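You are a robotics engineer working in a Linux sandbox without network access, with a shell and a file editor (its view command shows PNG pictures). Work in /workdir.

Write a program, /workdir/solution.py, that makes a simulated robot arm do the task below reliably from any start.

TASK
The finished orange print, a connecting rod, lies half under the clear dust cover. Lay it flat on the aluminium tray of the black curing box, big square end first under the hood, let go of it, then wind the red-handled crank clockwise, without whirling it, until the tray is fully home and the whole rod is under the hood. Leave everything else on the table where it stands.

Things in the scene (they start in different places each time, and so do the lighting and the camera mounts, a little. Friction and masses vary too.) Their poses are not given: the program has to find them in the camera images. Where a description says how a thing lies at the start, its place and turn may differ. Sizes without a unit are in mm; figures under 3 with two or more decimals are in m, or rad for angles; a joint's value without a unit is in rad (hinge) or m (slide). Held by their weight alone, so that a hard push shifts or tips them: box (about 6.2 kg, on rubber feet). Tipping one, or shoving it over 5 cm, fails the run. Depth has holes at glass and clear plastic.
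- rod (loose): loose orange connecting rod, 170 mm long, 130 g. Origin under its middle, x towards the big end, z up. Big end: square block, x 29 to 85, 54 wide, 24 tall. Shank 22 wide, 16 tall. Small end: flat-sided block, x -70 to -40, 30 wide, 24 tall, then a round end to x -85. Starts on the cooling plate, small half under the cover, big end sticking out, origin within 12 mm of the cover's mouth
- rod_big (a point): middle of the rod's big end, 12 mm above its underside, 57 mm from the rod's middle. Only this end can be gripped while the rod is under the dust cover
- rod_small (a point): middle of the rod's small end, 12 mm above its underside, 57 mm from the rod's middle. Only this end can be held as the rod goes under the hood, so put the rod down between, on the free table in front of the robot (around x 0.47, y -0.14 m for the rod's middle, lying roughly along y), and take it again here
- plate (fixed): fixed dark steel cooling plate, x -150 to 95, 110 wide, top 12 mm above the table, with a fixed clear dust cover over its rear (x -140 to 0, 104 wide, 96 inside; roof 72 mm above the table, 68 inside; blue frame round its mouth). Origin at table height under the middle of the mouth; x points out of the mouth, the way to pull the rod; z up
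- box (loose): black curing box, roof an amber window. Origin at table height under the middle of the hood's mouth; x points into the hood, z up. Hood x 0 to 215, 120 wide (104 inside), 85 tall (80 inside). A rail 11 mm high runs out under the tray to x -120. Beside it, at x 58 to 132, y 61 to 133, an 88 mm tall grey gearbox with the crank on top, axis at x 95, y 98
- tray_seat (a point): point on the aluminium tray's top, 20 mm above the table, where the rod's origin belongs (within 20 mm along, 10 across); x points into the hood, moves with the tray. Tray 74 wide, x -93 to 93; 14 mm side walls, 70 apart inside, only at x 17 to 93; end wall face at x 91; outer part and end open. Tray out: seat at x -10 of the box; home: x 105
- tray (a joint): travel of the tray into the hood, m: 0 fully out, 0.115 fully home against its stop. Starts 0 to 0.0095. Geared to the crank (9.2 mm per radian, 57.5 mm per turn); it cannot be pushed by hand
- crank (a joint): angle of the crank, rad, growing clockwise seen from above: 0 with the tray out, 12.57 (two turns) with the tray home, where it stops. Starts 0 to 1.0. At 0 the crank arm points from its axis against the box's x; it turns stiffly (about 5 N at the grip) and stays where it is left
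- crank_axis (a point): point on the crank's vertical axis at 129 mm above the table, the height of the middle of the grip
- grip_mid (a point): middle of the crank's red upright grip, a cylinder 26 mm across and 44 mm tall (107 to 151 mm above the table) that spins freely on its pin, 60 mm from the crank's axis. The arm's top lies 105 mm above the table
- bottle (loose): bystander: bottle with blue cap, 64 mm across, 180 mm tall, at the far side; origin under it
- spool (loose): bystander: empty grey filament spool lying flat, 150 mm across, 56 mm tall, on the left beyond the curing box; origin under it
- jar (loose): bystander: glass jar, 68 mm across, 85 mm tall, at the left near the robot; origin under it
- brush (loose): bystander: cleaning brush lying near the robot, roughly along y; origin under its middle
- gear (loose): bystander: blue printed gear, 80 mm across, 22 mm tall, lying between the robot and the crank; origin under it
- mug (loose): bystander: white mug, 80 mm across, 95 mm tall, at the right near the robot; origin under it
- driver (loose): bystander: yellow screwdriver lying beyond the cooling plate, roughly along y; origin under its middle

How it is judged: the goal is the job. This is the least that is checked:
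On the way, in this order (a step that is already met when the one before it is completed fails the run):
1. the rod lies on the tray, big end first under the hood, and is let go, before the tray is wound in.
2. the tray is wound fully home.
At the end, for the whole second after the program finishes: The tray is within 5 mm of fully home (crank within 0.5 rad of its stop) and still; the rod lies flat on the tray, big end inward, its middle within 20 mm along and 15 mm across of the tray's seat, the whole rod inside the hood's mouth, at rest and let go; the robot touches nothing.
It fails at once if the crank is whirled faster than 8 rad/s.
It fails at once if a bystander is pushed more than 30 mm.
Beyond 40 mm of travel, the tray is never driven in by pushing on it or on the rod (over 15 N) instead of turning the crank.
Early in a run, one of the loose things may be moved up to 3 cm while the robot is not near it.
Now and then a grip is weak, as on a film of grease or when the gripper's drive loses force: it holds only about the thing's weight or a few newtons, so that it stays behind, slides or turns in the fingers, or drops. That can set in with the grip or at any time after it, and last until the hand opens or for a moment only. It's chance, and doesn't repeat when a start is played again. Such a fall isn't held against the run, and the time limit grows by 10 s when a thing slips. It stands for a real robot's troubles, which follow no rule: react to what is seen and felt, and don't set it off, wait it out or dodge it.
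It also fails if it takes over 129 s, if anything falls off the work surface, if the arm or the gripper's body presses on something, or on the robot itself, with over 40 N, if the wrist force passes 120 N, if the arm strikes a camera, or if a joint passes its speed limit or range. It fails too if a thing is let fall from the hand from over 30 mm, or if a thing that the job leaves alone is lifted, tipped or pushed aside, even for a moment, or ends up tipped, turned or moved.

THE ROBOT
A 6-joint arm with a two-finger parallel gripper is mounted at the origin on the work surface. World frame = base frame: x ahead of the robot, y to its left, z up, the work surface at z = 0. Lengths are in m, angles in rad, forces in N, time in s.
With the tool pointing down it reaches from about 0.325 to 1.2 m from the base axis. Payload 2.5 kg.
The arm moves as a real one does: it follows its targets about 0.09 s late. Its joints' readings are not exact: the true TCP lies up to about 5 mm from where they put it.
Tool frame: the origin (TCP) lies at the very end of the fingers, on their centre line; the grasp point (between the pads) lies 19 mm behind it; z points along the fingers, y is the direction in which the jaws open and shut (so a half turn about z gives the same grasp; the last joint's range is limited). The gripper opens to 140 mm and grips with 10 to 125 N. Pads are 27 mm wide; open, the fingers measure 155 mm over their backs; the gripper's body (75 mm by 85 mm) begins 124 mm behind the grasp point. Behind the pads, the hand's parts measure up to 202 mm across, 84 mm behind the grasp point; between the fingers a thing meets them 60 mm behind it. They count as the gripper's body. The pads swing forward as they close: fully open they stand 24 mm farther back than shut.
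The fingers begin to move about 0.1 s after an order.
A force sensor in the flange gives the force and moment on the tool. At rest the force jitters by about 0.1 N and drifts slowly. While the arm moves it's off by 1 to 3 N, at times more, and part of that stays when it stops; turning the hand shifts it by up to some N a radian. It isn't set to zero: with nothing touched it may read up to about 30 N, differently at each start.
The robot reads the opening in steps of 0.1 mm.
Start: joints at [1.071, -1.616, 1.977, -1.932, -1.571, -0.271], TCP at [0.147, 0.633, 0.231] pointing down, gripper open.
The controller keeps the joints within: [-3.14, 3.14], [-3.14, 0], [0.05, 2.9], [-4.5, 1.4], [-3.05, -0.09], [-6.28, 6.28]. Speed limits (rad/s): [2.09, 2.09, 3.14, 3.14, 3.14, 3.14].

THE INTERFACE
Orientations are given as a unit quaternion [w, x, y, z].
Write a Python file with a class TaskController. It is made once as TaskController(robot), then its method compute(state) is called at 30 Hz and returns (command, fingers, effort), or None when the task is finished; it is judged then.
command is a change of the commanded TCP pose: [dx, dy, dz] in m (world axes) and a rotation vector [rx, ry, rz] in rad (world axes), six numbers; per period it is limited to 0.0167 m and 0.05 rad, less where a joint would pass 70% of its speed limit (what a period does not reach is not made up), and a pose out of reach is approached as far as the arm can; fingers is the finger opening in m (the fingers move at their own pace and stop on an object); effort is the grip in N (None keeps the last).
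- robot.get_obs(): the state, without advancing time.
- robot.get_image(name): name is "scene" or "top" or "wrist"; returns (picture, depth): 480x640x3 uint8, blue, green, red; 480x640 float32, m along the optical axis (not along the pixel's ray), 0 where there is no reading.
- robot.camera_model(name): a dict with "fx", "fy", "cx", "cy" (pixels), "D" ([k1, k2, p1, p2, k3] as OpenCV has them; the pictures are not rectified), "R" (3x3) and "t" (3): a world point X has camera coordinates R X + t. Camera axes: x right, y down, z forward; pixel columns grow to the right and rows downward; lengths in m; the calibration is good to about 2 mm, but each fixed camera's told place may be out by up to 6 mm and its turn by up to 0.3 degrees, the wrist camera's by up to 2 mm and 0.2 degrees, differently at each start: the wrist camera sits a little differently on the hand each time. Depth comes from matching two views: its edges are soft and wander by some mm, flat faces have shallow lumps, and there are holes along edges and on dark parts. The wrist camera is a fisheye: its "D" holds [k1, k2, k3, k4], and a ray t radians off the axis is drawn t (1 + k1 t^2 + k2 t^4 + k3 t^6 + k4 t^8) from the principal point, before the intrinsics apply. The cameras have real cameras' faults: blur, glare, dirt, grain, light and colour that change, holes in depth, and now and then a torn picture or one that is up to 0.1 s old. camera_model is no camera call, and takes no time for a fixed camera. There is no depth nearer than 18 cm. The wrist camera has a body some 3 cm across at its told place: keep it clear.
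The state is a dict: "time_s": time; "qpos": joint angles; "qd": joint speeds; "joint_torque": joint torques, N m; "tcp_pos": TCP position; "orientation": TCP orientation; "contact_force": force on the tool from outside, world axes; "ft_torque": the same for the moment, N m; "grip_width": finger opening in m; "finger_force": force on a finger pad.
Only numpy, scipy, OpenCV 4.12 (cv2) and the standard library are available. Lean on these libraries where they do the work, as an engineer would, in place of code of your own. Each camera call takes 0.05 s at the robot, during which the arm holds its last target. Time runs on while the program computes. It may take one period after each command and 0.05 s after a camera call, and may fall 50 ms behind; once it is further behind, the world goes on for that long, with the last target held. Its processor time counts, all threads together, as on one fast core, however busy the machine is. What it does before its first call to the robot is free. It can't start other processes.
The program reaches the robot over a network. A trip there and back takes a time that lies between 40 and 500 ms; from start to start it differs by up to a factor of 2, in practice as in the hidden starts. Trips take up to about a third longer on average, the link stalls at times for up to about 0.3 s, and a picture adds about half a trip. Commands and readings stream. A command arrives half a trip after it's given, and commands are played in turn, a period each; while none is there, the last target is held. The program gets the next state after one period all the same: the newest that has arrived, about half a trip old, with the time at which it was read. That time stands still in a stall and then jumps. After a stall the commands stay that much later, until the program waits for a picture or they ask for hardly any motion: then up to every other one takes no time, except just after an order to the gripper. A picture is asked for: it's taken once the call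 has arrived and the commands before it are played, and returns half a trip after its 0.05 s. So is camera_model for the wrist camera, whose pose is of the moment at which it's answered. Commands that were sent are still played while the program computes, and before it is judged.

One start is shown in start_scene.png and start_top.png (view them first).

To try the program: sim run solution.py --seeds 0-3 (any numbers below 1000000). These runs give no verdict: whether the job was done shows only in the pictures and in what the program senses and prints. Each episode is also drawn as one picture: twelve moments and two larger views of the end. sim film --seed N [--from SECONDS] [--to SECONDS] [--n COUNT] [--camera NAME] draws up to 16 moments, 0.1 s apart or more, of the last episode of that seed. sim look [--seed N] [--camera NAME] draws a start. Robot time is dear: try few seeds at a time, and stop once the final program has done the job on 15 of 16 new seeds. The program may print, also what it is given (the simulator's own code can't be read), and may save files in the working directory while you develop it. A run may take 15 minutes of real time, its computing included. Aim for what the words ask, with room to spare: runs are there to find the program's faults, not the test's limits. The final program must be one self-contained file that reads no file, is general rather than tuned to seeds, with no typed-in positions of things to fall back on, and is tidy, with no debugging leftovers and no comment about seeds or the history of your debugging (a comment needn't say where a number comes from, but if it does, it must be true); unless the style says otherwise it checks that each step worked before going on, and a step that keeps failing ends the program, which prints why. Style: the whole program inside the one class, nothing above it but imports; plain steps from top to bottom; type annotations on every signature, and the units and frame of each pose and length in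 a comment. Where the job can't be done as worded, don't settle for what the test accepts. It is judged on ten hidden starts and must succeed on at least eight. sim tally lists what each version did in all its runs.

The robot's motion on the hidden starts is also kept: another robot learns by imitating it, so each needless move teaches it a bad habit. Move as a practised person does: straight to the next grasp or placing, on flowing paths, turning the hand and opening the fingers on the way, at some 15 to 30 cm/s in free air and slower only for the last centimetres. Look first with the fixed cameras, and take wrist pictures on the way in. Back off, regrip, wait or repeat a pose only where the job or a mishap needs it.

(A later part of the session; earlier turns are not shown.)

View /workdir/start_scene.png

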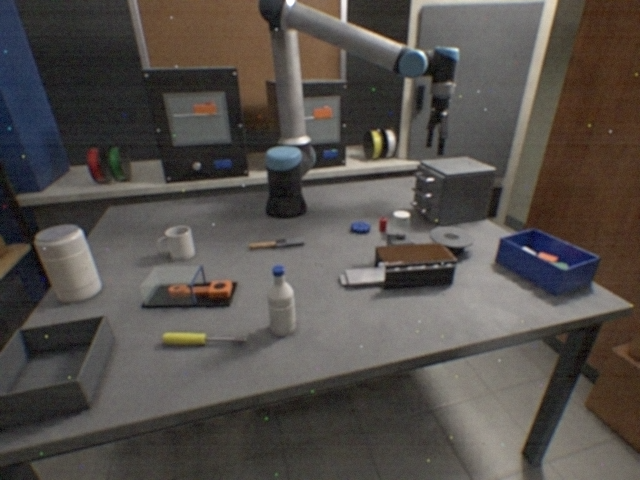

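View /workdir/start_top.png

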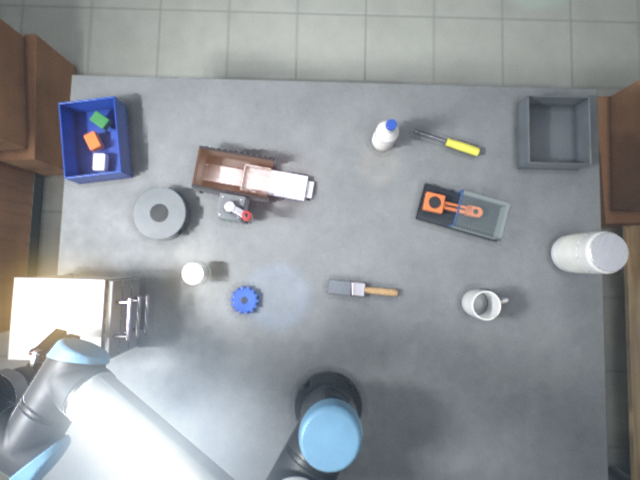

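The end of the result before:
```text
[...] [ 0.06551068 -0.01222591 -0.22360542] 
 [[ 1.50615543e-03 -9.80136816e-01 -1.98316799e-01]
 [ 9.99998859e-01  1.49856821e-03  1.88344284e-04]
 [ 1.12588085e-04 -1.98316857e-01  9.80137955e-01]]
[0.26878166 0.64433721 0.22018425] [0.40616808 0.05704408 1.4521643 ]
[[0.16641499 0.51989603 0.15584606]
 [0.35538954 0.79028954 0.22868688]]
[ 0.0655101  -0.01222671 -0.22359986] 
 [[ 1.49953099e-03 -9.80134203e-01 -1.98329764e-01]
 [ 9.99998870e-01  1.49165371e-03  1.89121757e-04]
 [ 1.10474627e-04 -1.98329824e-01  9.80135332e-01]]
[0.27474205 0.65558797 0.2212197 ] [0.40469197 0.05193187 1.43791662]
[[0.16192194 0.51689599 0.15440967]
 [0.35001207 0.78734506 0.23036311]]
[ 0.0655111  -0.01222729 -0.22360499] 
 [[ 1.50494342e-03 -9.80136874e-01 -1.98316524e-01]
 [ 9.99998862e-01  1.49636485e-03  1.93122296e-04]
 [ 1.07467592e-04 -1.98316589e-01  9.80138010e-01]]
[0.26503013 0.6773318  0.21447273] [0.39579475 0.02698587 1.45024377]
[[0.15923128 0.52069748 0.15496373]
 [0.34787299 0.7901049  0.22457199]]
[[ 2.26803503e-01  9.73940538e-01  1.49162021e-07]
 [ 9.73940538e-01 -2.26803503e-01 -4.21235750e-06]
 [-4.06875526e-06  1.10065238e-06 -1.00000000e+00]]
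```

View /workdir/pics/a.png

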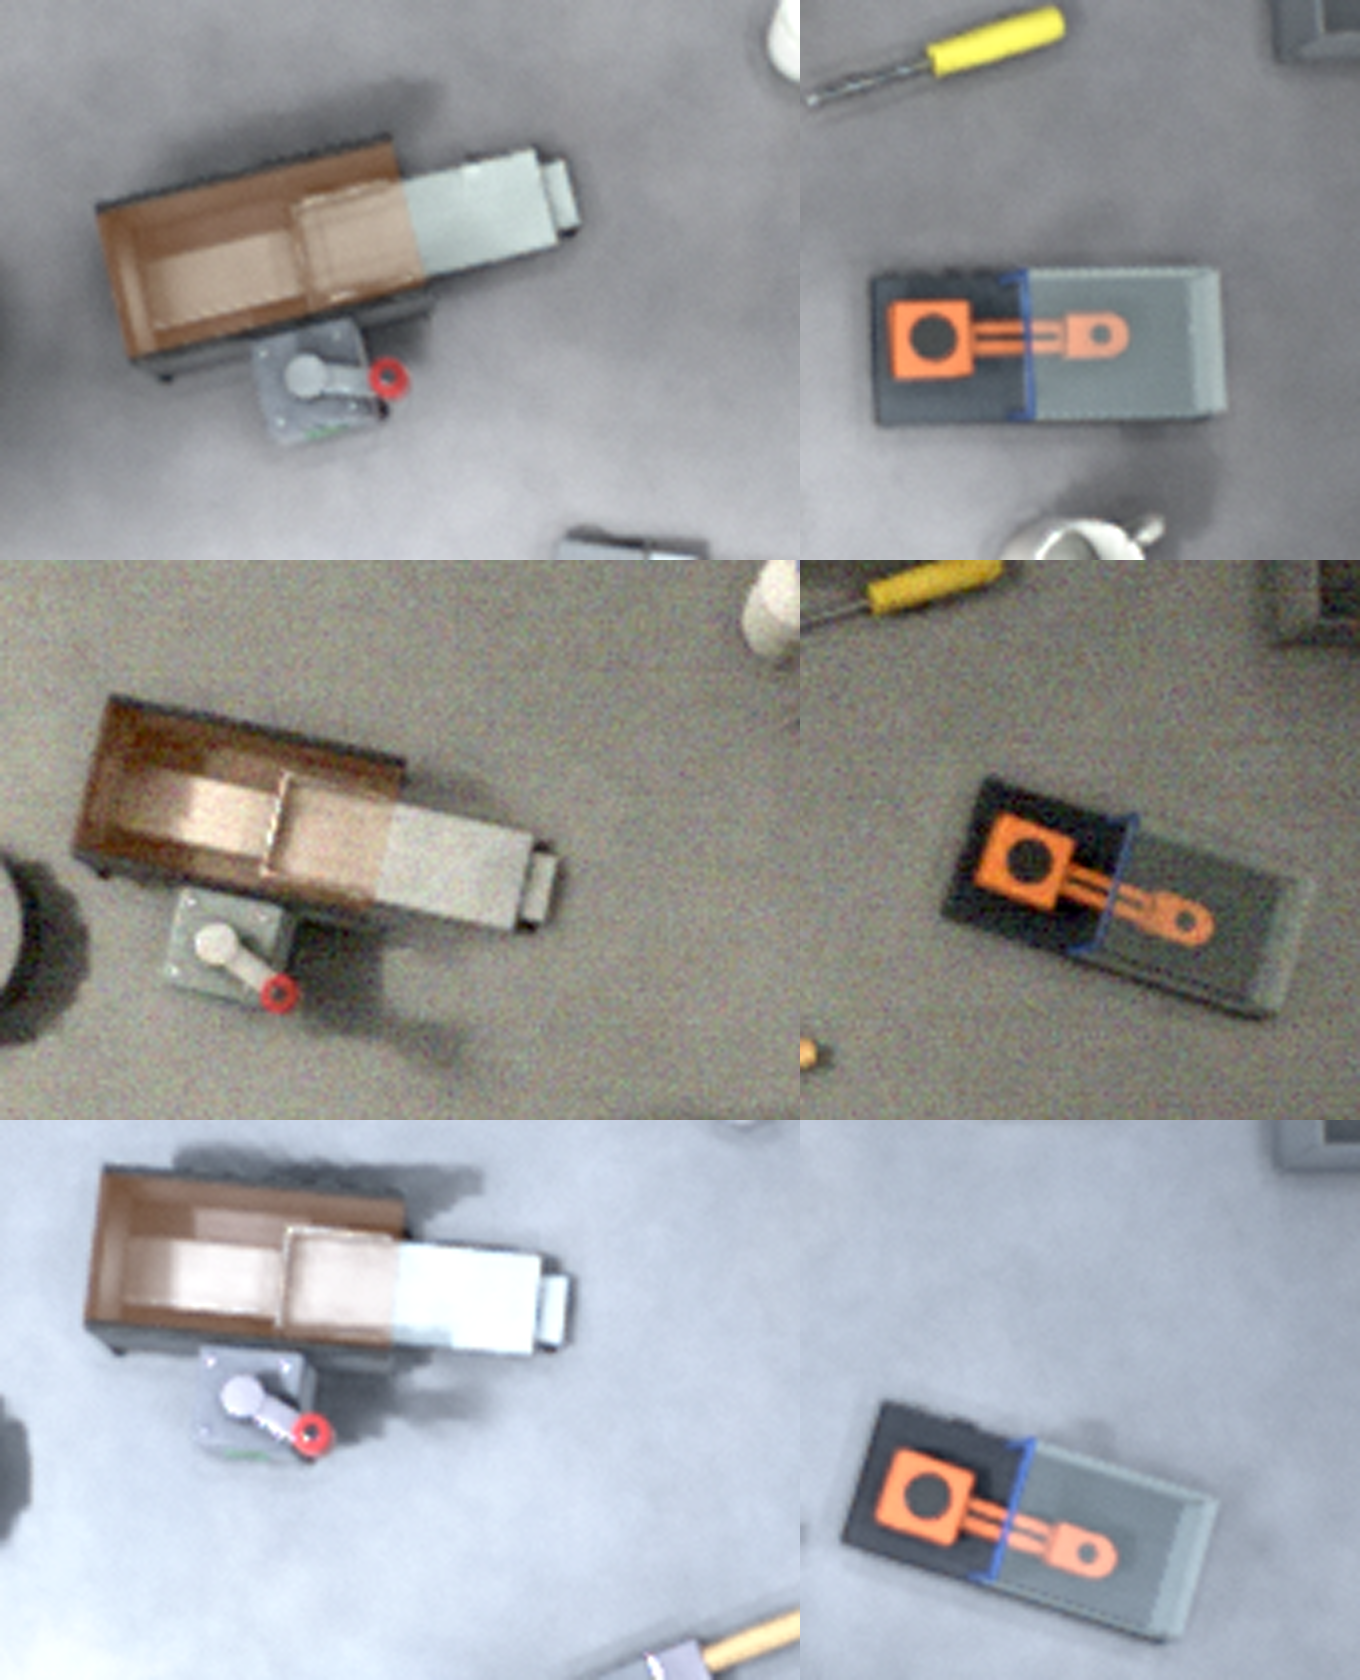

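```bash
cd /workdir; cat > dev/v3.py <<'E'
import pickle,glob,cv2,numpy as np
fs=sorted(glob.glob('data/g_*.pkl'))
D=[pickle.load(open(f,'rb')) for f in fs]
rows=[]
for d in D:
    im,z=d['top'][0];m=d['top_m']
    f=cv2.GaussianBlur(im.astype('f4'),(0,0),1)
    v,u=np.mgrid[:480,:640]
    P=(np.stack([(u-m['cx'])/m['fx']*z,(v-m['cy'])/m['fy']*z,z],-1)-m['t'])@m['R']
    tb=(z>0)&(abs(P[...,2])<.01)
    w=np.median(f[tb],0);print(w, np.median(P[tb][:,2]),P[tb][:,2].std())
    f=f/w*w.mean()
    s=f.sum(2)+30
    a=(f[...,2]-f[...,1])/s;b=(f[...,1]-f[...,0])/s
    c=lambda x:cv2.applyColorMap(np.clip(x*255,0,255).astype('u1'),cv2.COLORMAP_TURBO)[110:320,170:530]
    h=c(P[...,2]/.12+.1);h[z[110:320,170:530]==0]=0
    rows.append(np.hstack([im[110:320,170:530],c(a*2+.1),c(b*3+.3),h]))
cv2.imwrite('pics/a.png',np.vstack(rows))
E
python3 dev/v3.py
```

View /workdir/pics/a.png

```text
[155.07303 149.941   147.7382 ] 7.023182179402332e-05 0.004189129515234001
[162.67557 167.18707 157.6575 ] 0.006718619083426215 0.0027005184605831934
[164.75977 163.50726 159.35635] 0.005862389502692595 0.003114275413849673
[111.458694 120.774475 122.856865] -0.00021172733312477087 0.004025246033067136
[192.20345 176.21057 166.20374] 0.0011911858984375787 0.0037912490601750295
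[145.81796 154.629   151.70853] -0.004954719595928245 0.0036285530429201224
```

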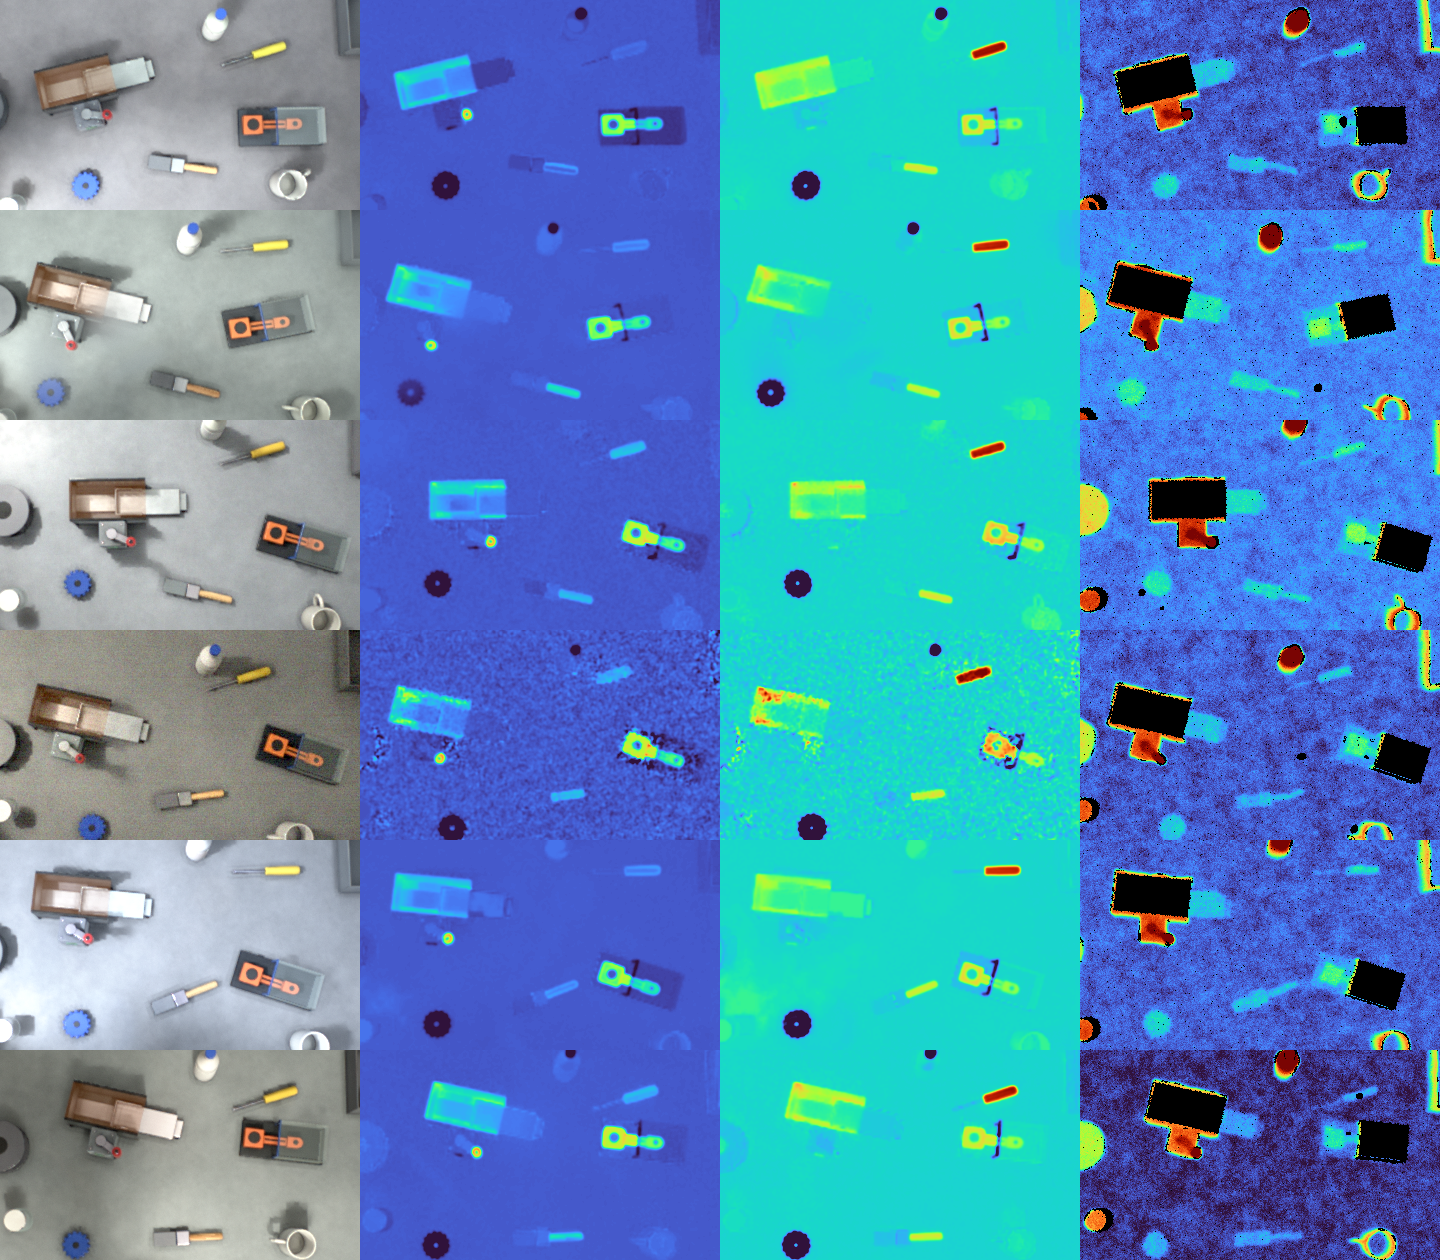

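```bash
cd /workdir; cat > dev/survey.py <<'E'
import numpy as np, pickle, time, cv2
from scipy.spatial.transform import Rotation as Ro
class TaskController:
    def __init__(s, robot):
        s.r=robot; s.g=s.run(); s.log=[]; s.f=0.14
    def compute(s, st):
        s.st=st
        return next(s.g,None)
    def move(s,wps,v=0.25):
        pts=[s.p]
        for w in wps:
            w=np.array(w,float);d=w-pts[-1]
            n=int(max(np.linalg.norm(d[:3])/v,abs(d[3])/1.0)*30)+1
            pts+=list(np.linspace(pts[-1],w,n+1)[1:])
        k=np.hanning(14)[1:-1];k/=k.sum()
        dd=np.diff(pts,axis=0)
        dd=np.stack([np.convolve(dd[:,i],k) for i in range(4)],1)
        for d in dd:
            s.p=s.p+d
            yield [*d[:3],0,0,d[3]],s.f,None
        for _ in range(3): yield [0]*6,s.f,None
    def shot(s,n,tag):
        im=s.r.get_image(n);o=s.r.get_obs();m=s.r.camera_model(n)
        s.log.append(dict(tag=tag,im=im,m=m,o=o,p=s.p.copy()));print(tag,o['time_s'],s.p,o['tcp_pos'],o['contact_force'],o['ft_torque'],o['qpos'])
        return im,m
    def run(s):
        R=Ro.from_quat(s.st['orientation'],scalar_first=True).as_matrix()
        s.p=np.r_[s.st['tcp_pos'],np.arctan2(R[1,0],R[0,0])]
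        (im,z),m=s.shot('top','top')
        def back(uv,h):
            c=-m['R'].T@m['t'];r=np.c_[(uv[:,0]-m['cx'])/m['fx'],(uv[:,1]-m['cy'])/m['fy'],np.ones(len(uv))]@m['R']
            return (c+r*((h-c[2])/r[:,2:]))[:,:2]
        hole=cv2.morphologyEx((z==0).astype('u1'),cv2.MORPH_OPEN,np.ones((9,9),'u1'))
        n,l,stt,_=cv2.connectedComponentsWithStats(hole)
        o=np.argsort(-stt[1:,4])[:2]+1;res=[]
        for i,h in zip(o,(.085,.06)):
            p=back(np.argwhere(l==i)[:,::-1],h);c=p.mean(0);a=np.linalg.svd(p-c,full_matrices=False)[2][0];a*=np.sign(a[1]);res.append((c,a))
        print(res)
        (bc,ba),(pc,pa)=res
        B=lambda x,y,z:[*(bc+ba*(x-.1075)+np.array([-ba[1],ba[0]])*y),z,np.arctan2(ba[1],ba[0])]
        P=lambda x,y,z:[*(pc+pa*(x+.07)+np.array([-pa[1],pa[0]])*y),z,np.arctan2(pa[1],pa[0])]
        s.f=.09
        yield from s.move([s.p+[0,-.03,.04,0],s.p+[.05,-.2,.04,0],P(.057,0,.2),P(.057,0,.10)])
        s.shot('wrist','rod')
        s.f=.03
        yield from s.move([B(-.17,0,.07)])
        s.shot('wrist','tray')
        s.f=.06
        yield from s.move([B(-.067,0,.1)])
        s.shot('wrist','tray2')
        yield from s.move([B(-.067,0,.19),B(.035,.11,.19)])
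        s.shot('wrist','crank')
        pickle.dump(s.log,open('/workdir/data/s_%d.pkl'%(time.time()*1000),'wb'))
E
sim run dev/survey.py --seeds 0-3; cat > dev/v4.py <<'E'
import pickle,glob,cv2,numpy as np
D=[pickle.load(open(f,'rb')) for f in sorted(glob.glob('data/s_*.pkl'))]
def dv(z,a,b):
    o=cv2.applyColorMap(np.clip((z-a)/(b-a)*255,0,255).astype('u1'),cv2.COLORMAP_TURBO);o[z==0]=0;return o
cv2.imwrite('pics/a.png',np.vstack([np.hstack([D[0][i]['im'][0],dv(D[0][i]['im'][1],.18,.42)]) for i in (1,2,3,4)]))
cv2.imwrite('pics/b.png',np.vstack([np.hstack([d[i]['im'][0][:400,60:580] for d in D[1:]]) for i in (1,2,3,4)]))
E
python3 dev/v4.py
```

View /workdir/pics/a.png

View /workdir/pics/b.png

```text
seed 0: ran (12.48 s)
  peaks (forces smoothed over 0.04 s; joint_speed as a share of its limit): {'wrist_N': 2.4, 'joint_speed': 0.34}
  printed:
    top 0.2583 [0.14743386 0.63306922 0.23121061 1.342005  ] [0.14743175 0.6330739  0.23121452] [ 2.24380665  4.12959043 -6.65384473] [ 0.0957585  -0.14400001 -0.04497457] [ 1.07100195 -1.61630106  1.9773997  -1.93190037 -1.57079775 -0.27100295]
    [(array([0.61857797, 0.23715143]), array([0.2471911 , 0.96896675])), (array([ 0.54913855, -0.36958274]), array([-0.17995909,  0.9836741 ]))]
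    rod 5.5083 [ 0.52628375 -0.24465613  0.1         1.75174119] [ 0.52627001 -0.24464093  0.09997095] [-0.49347866  4.10128558 -6.61534217] [ 0.12447239 -0.05892596 -0.04149519] [-0.73964843 -1.62019687  2.24253642 -2.19307088 -1.57078737 -2.49138297]
    tray 7.4083 [ 0.54998244 -0.03173684  0.07        1.32101601] [ 0.54997578 -0.03170334  0.06999765] [ 2.36473222  3.73318034 -6.96093337] [ 0.10131191 -0.15704981 -0.05535238] [-0.37893875 -1.63379083  2.3213098  -2.25830322 -1.57079383 -1.70002298]
    tray2 8.8583 [0.57544313 0.06806673 0.1        1.32101601] [0.57544258 0.068101   0.10000678] [ 2.14289995  3.67660953 -7.0712578 ] [ 0.08792785 -0.12679534 -0.04142136] [-0.18719268 -1.62186381  2.24403515 -2.19297842 -1.57079089 -1.50826134]
    crank 10.8833 [0.49407027 0.19409236 0.19       1.32101601] [0.4940538  0.1941277  0.19001468] [ 2.31189776  3.91245739 -6.33505627] [ 0.0877438  -0.14584392 -0.03851106] [ 0.0404291  -1.80549789  2.21389639 -1.97922633 -1.57079533 -1.28066885]
seed 1: ran (12.88 s)
  peaks (forces smoothed over 0.04 s; joint_speed as a share of its limit): {'wrist_N': 2.33, 'joint_speed': 0.36}
  printed:
    top 0.2583 [0.14743329 0.63307389 0.23121234 1.3419988 ] [0.14743746 0.63307324 0.23121018] [ 0.37372009 -3.99518395 -1.79465568] [-0.05588657  0.02302328 -0.03146257] [ 1.07099582 -1.61629547  1.97740208 -1.93190636 -1.57080188 -0.27100276]
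    [(array([0.61727901, 0.23918737]), array([-0.22120923,  0.97522637])), (array([ 0.48457618, -0.3957545 ]), array([0.04488185, 0.9989923 ]))]
    rod 5.5417 [ 0.49027618 -0.26888248  0.1         1.52589939] [ 0.49026725 -0.26887628  0.09997503] [ 1.33606282 -3.25886346 -1.05117736] [-0.04887426  0.00212801 -0.04035116] [-0.81807454 -1.65848418  2.27735718 -2.18961405 -1.57079383 -2.34397524]
    tray 7.7917 [ 0.67866457 -0.03143795  0.07        1.79385057] [ 0.67867017 -0.03140707  0.06998792] [ 1.94342109 -2.79759858 -1.6883507 ] [-0.02416171 -0.01159209 -0.03632796] [-0.30524277 -1.4218742   2.0968589  -2.24576784 -1.570791   -2.09914766]
    tray2 9.2417 [0.65588002 0.06901037 0.1        1.79385057] [0.6558816  0.06903621 0.1000197 ] [ 2.12937136 -2.83299466 -1.79784496] [-0.05133393 -0.02385426 -0.05432757] [-0.16212623 -1.48724741  2.10651484 -2.19010123 -1.57079278 -1.95603064]
    crank 11.2833 [0.52604178 0.14415045 0.19       1.79385057] [0.52603322 0.14416324 0.19001698] [ 2.42704518 -2.63706741 -1.99316289] [-0.03734938 -0.01818641 -0.03751305] [-0.05720298 -1.77689897  2.19261975 -1.98655529 -1.5707916  -1.85108621]
seed 2: ran (13.37 s)
  peaks (forces smoothed over 0.04 s; joint_speed as a share of its limit): {'wrist_N': 2.32, 'joint_speed': 0.36}
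  printed:
    top 0.2333 [0.14743014 0.63307166 0.23121027 1.34200085] [0.14743897 0.63307667 0.23121932] [-0.24965182 -1.33195831 -5.92323522] [ 0.04719298  0.07789813 -0.01860907] [ 1.07099854 -1.61629978  1.97739144 -1.93190202 -1.57080573 -0.27099623]
    [(array([0.61658842, 0.24400517]), array([0.20347465, 0.97908021])), (array([ 0.50005543, -0.47913923]), array([0.38341814, 0.92357487]))]
    rod 5.95 [ 0.54874954 -0.36184522  0.1         1.17730188] [ 0.54874376 -0.36182936  0.09997238] [-0.57567353 -1.71577177 -5.21800805] [ 0.04933629  0.06051365 -0.02822365] [-0.85085454 -1.49069393  2.11041024 -2.19045577 -1.57079393 -2.02816185]
    tray 8.3167 [ 0.5601242  -0.02768959  0.07        1.36589081] [ 0.56012315 -0.0276565   0.07000202] [-0.28941184 -1.83178579 -5.71692358] [ 0.05137902  0.0902699  -0.00873084] [-0.36481557 -1.61594907  2.30480109 -2.25964616 -1.57078898 -1.73076231]
    tray2 9.7583 [0.58108209 0.07315567 0.1        1.36589081] [0.58109138 0.07318561 0.10000849] [-0.51753485 -1.95225535 -5.59679631] [ 0.04859689  0.0786795  -0.02184247] [-0.17635982 -1.61085973  2.23369197 -2.19364803 -1.57079308 -1.5423125 ]
    crank 11.7833 [0.49413768 0.19540407 0.19       1.36589081] [0.49412929 0.19542341 0.19000825] [ 0.21301742 -1.66193076 -6.00360104] [ 0.0482881   0.09373459 -0.02413865] [ 0.04300601 -1.80440107  2.21310521 -1.97951303 -1.57079981 -1.32292854]
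seed 3: ran (13.27 s)
  peaks (forces smoothed over 0.04 s; joint_speed as a share of its limit): {'wrist_N': 2.92, 'joint_speed': 0.36}
  printed:
    top 0.2917 [0.14743062 0.63307467 0.2312132  1.3420022 ] [0.14743133 0.63307275 0.23121602] [2.00828063 0.05865532 0.59079171] [ 0.01923003 -0.01771438 -0.03252694] [ 1.07100429 -1.61630485  1.97740115 -1.93190094 -1.5708023  -0.27099883]
    [(array([0.60142381, 0.16028167]), array([-0.03308582,  0.99945251])), (array([ 0.48187647, -0.45276246]), array([0.26362989, 0.96462391]))]
    rod 5.8917 [ 0.51535746 -0.33025523  0.1         1.30401304] [ 0.51535314 -0.33024806  0.09997382] [2.20115731 0.11489293 0.40122288] [ 0.01936032 -0.03528857 -0.01911015] [-0.85814666 -1.56519272  2.18912285 -2.19467964 -1.57078793 -2.16215398]
    tray 7.9583 [ 0.61060512 -0.11706641  0.07        1.60388819] [ 0.61061206 -0.11702946  0.06998929] [ 1.5535853  -0.27878049 -0.11477939] [ 0.00569947 -0.03787614 -0.01316884] [-0.47302023 -1.51243922  2.20036673 -2.2587077  -1.57079195 -2.07697137]
    tray2 9.4917 [ 0.60719728 -0.0141228   0.1         1.60388819] [ 0.60720156 -0.01410296  0.10000858] [ 1.33757894 -0.18525696 -0.1705316 ] [ 0.01108777 -0.02721271 -0.00830989] [-0.31377786 -1.57329386  2.19718332 -2.19470733 -1.57079367 -1.91770471]
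    crank 11.625 [0.49388275 0.08418192 0.19       1.60388819] [0.49388011 0.08419299 0.19000923] [ 1.5493413   0.15659483 -0.25962544] [-0.00073316 -0.02525671 -0.01622742] [-0.18584936 -1.86596673  2.2559287  -1.96078652 -1.57078806 -1.78976275]
seed 0 drawn, picture: /workdir/pics/film_10_0.png
seed 1 drawn, picture: /workdir/pics/film_10_1.png
seed 2 drawn, picture: /workdir/pics/film_10_2.png
seed 3 drawn, picture: /workdir/pics/film_10_3.png
4 run
```

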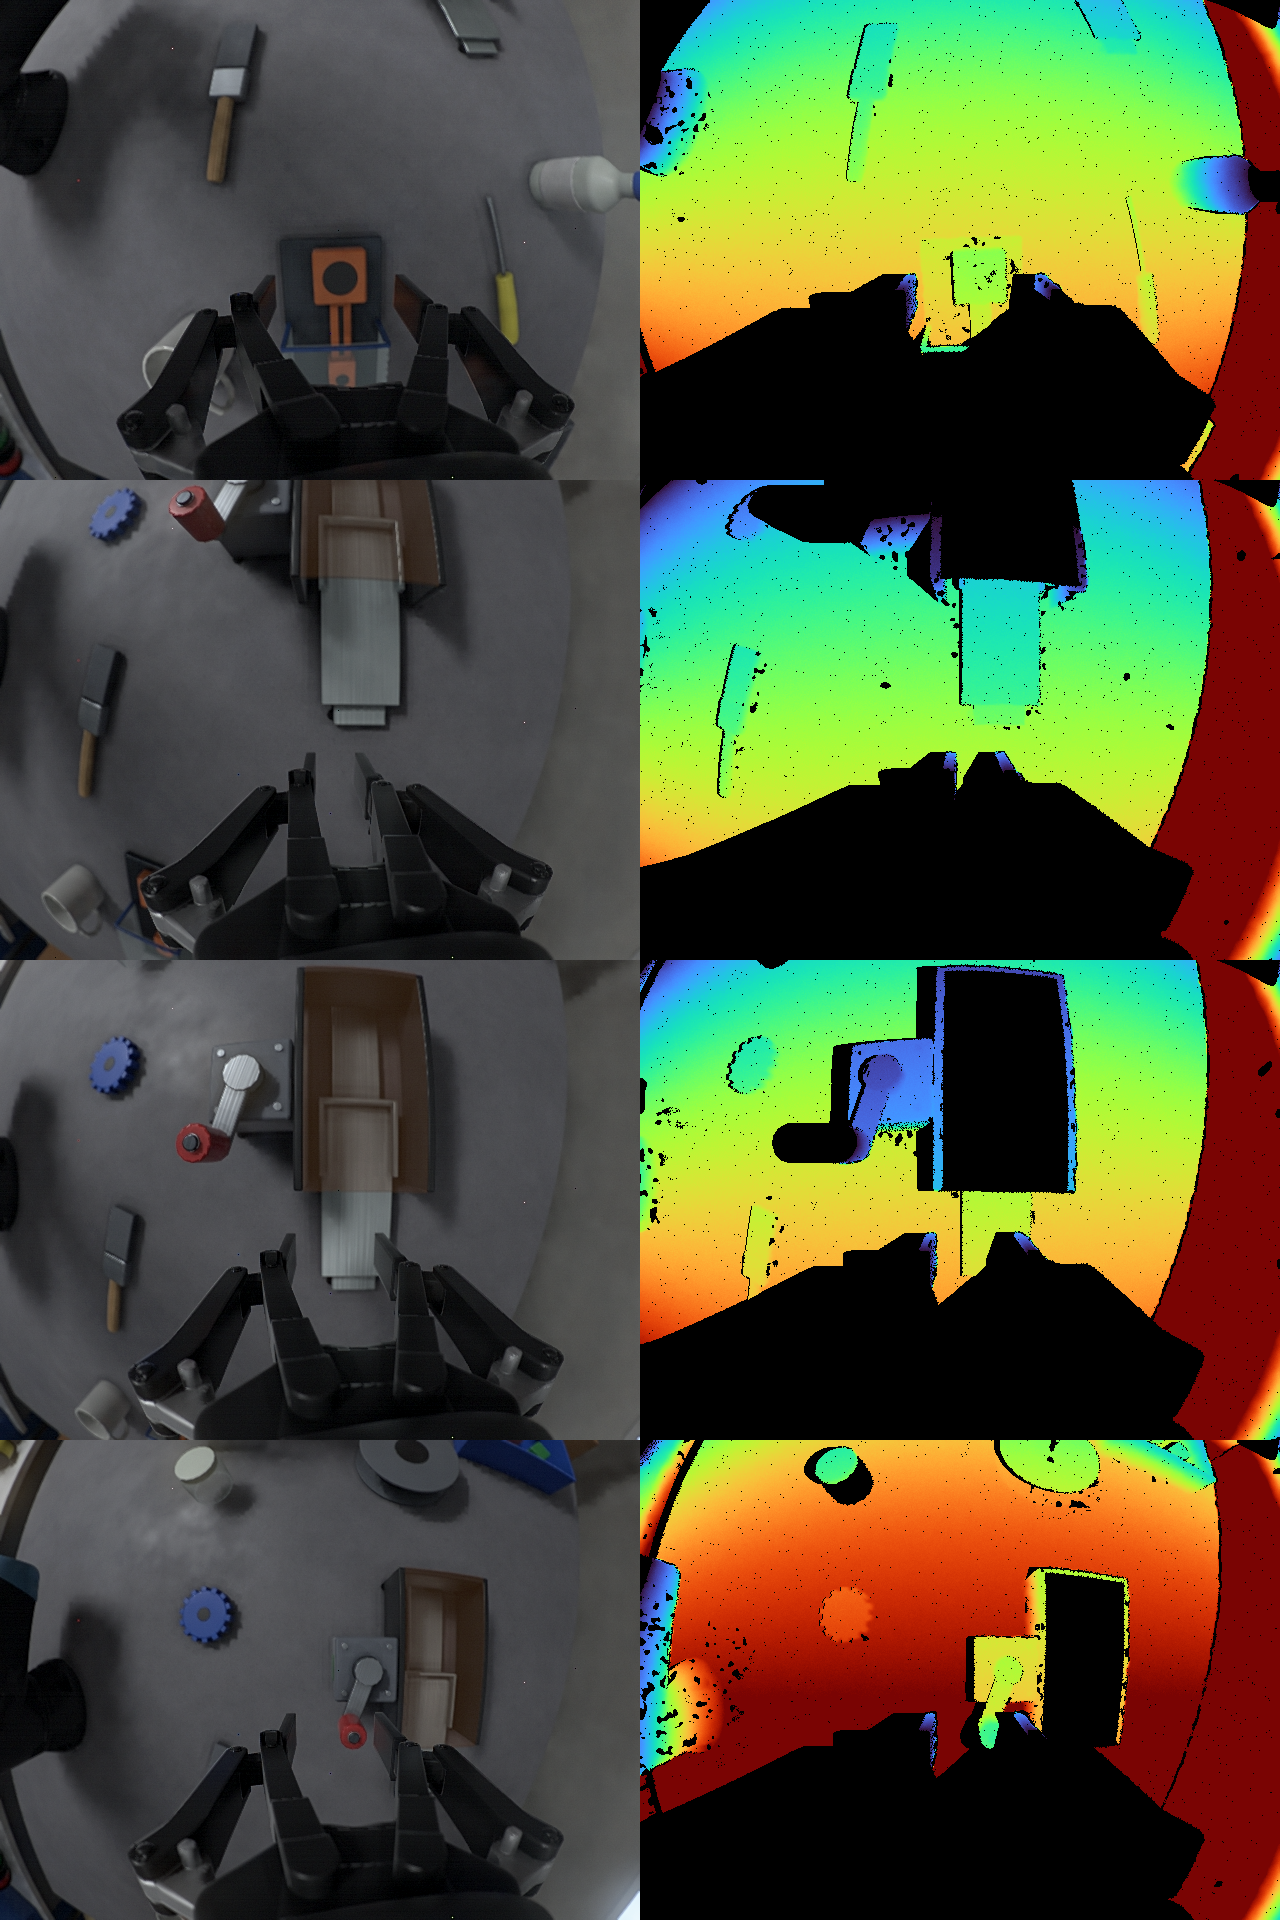

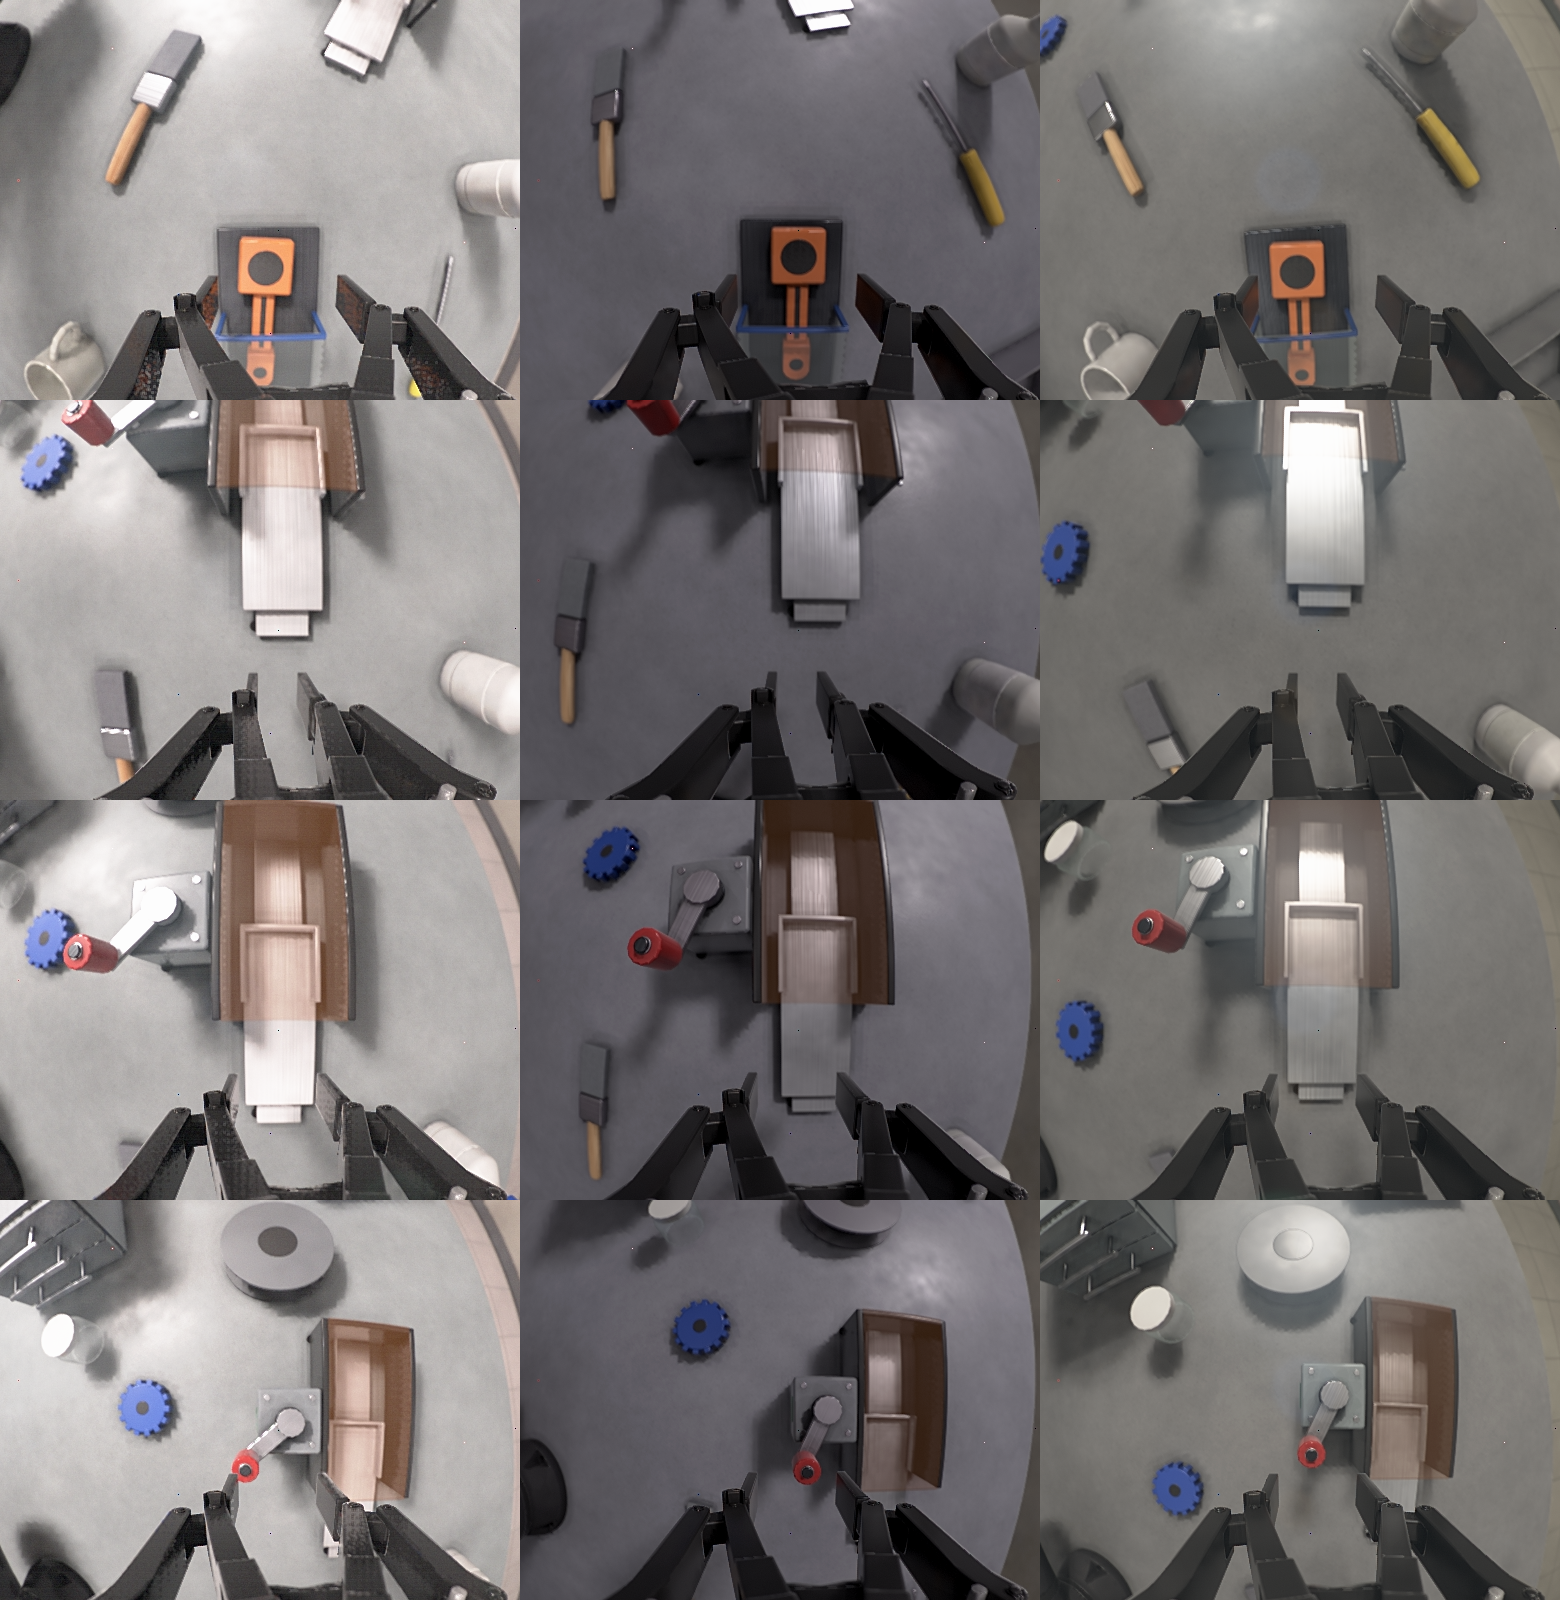

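```bash
cd /workdir; cat > dev/v5.py <<'E'
import pickle,glob,cv2,numpy as np
D=[pickle.load(open(f,'rb')) for f in sorted(glob.glob('data/s_*.pkl'))]
def K(m): return np.array([[m['fx'],0,m['cx']],[0,m['fy'],m['cy']],[0,0,1]])
m=D[0][1]['m'];v,u=np.mgrid[:480,:640]
ray=cv2.fisheye.undistortPoints(np.stack([u,v],-1).reshape(-1,1,2).astype('f8'),K(m),m['D']).reshape(480,640,2)
ray=np.dstack([ray,np.ones((480,640))])
def plan(m,img,c,z,half,res):
    cs,sn=np.cos(c[3]),np.sin(c[3]);ex=np.array([cs,sn,0]);ey=np.array([-sn,cs,0])
    o=np.r_[c[:2],z]-ex*half[0]-ey*half[1]
    H=np.c_[m['R']@ex*res,m['R']@ey*res,m['R']@o+m['t']]
    a,b=cv2.fisheye.initUndistortRectifyMap(K(m),m['D'],np.linalg.inv(H),np.eye(3),(int(2*half[0]/res),int(2*half[1]/res)),cv2.CV_32FC1)
    return cv2.remap(img,a,b,cv2.INTER_LINEAR)
rows=[]
for d in D:
    for e in d[1:]:
        m=e['m'];z=e['im'][1];P=(ray*z[...,None]-m['t'])@m['R']
        k=(z>0)&(abs(P[...,2])<.009)&(np.hypot(ray[...,0],ray[...,1])<1.)
        c=-m['R'].T@m['t']
        A=np.c_[P[k][:,:2]-c[:2],np.ones(k.sum())];s=np.linalg.lstsq(A,P[k][:,2],rcond=None)[0]
        print(e['tag'],s*1000,(A@s-P[k][:,2]).std()*1000,c[2]); e['h']=np.where(z>0,P[...,2]-s[2],-1).astype('f4');m['t']=m['t']+m['R']@[0,0,s[2]]
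    print()
for d in D[:3]:
    e=d[1];a=plan(e['m'],e['im'][0],e['p']+np.r_[-.057*np.cos(e['p'][3]),-.057*np.sin(e['p'][3]),0,0],.036,(.11,.075),.0003333334)
    e=d[4];b=plan(e['m'],e['im'][0],e['p']+np.r_[.04*np.cos(e['p'][3]),.04*np.sin(e['p'][3]),0,0],.105,(.08,.075),.0003333334)
    h=plan(e['m'],e['h'],e['p']+np.r_[.04*np.cos(e['p'][3]),.04*np.sin(e['p'][3]),0,0],.105,(.08,.075),.0003333334)
    h=cv2.applyColorMap(np.clip((h-.07)/.09*255,0,255).astype('u1'),cv2.COLORMAP_TURBO)
    rows.append(np.hstack([cv2.normalize(a,None,0,255,cv2.NORM_MINMAX),cv2.normalize(b,None,0,255,cv2.NORM_MINMAX),h]))
cv2.imwrite('pics/a.png',np.vstack(rows))
E
python3 dev/v5.py
```

View /workdir/pics/a.png

```text
rod [ 1.07802777 -1.36344741 -0.99787935] 1.0757108047799884 0.3236012966431451
tray [ 0.1118476  -0.12251603 -2.01344166] 1.2741591911194854 0.2936013491386883
tray2 [-0.29789399 -0.58091068 -1.9455815 ] 1.0065454919120898 0.32360287325643744
crank [-0.32136512  0.76016473 -0.77381136] 1.141862387707666 0.41360310932685956

rod [-0.67660076 -0.76850788 -0.89297057] 1.1433372920202751 0.32360293210362084
tray [-2.18446735  0.72960741 -0.82358399] 1.040619085816249 0.29360373016703506
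tray2 [-2.89981509  0.71850298 -1.01889378] 0.9611543332466338 0.3236037865337786
crank [-3.00693867  1.48203677 -0.27452453] 1.1632068910729338 0.41360441233895867

rod [-0.19217558 -0.89577973 -1.23072827] 1.112741498200179 0.3236008823971166
tray [-0.63877785 -0.43578052 -1.49511239] 1.2361411717814104 0.2936008425395556
tray2 [-1.17472406 -0.57168554 -1.4001212 ] 1.0480200476661057 0.3236016587406941
crank [-1.3458931   0.18468414 -0.3634557 ] 1.09642418146754 0.4136017447139488

rod [ 1.19401906 -4.50898483 -2.315235  ] 2.1128417484481847 0.32360293893032777
tray [ 2.10524206  0.67933092 -2.1637628 ] 1.3066010553201 0.29360454653263424
tray2 [ 1.02640218  0.62078803 -2.35036589] 1.2489015554307759 0.32360456413581284
crank [ 1.24833777  1.48914925 -1.77005991] 1.1975889219720133 0.41360506705247074
```

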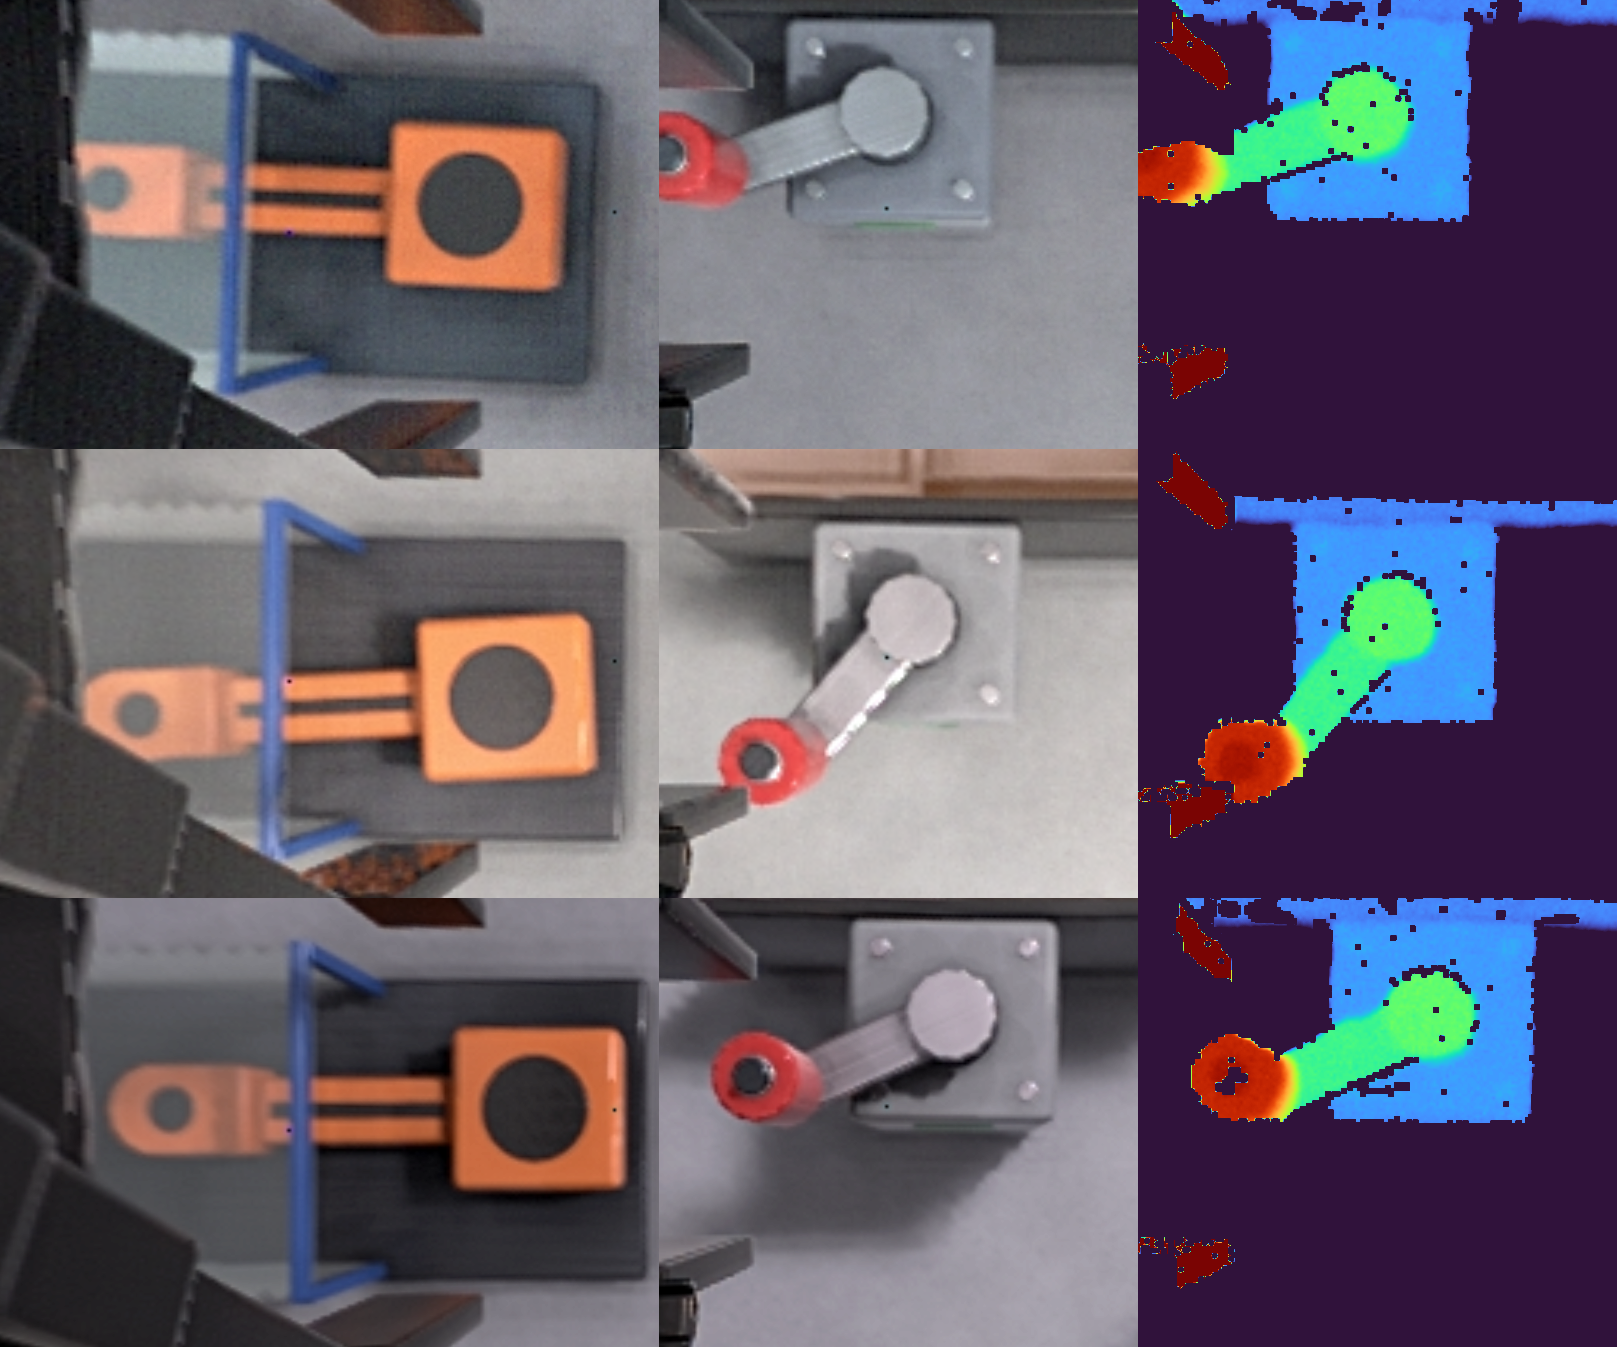

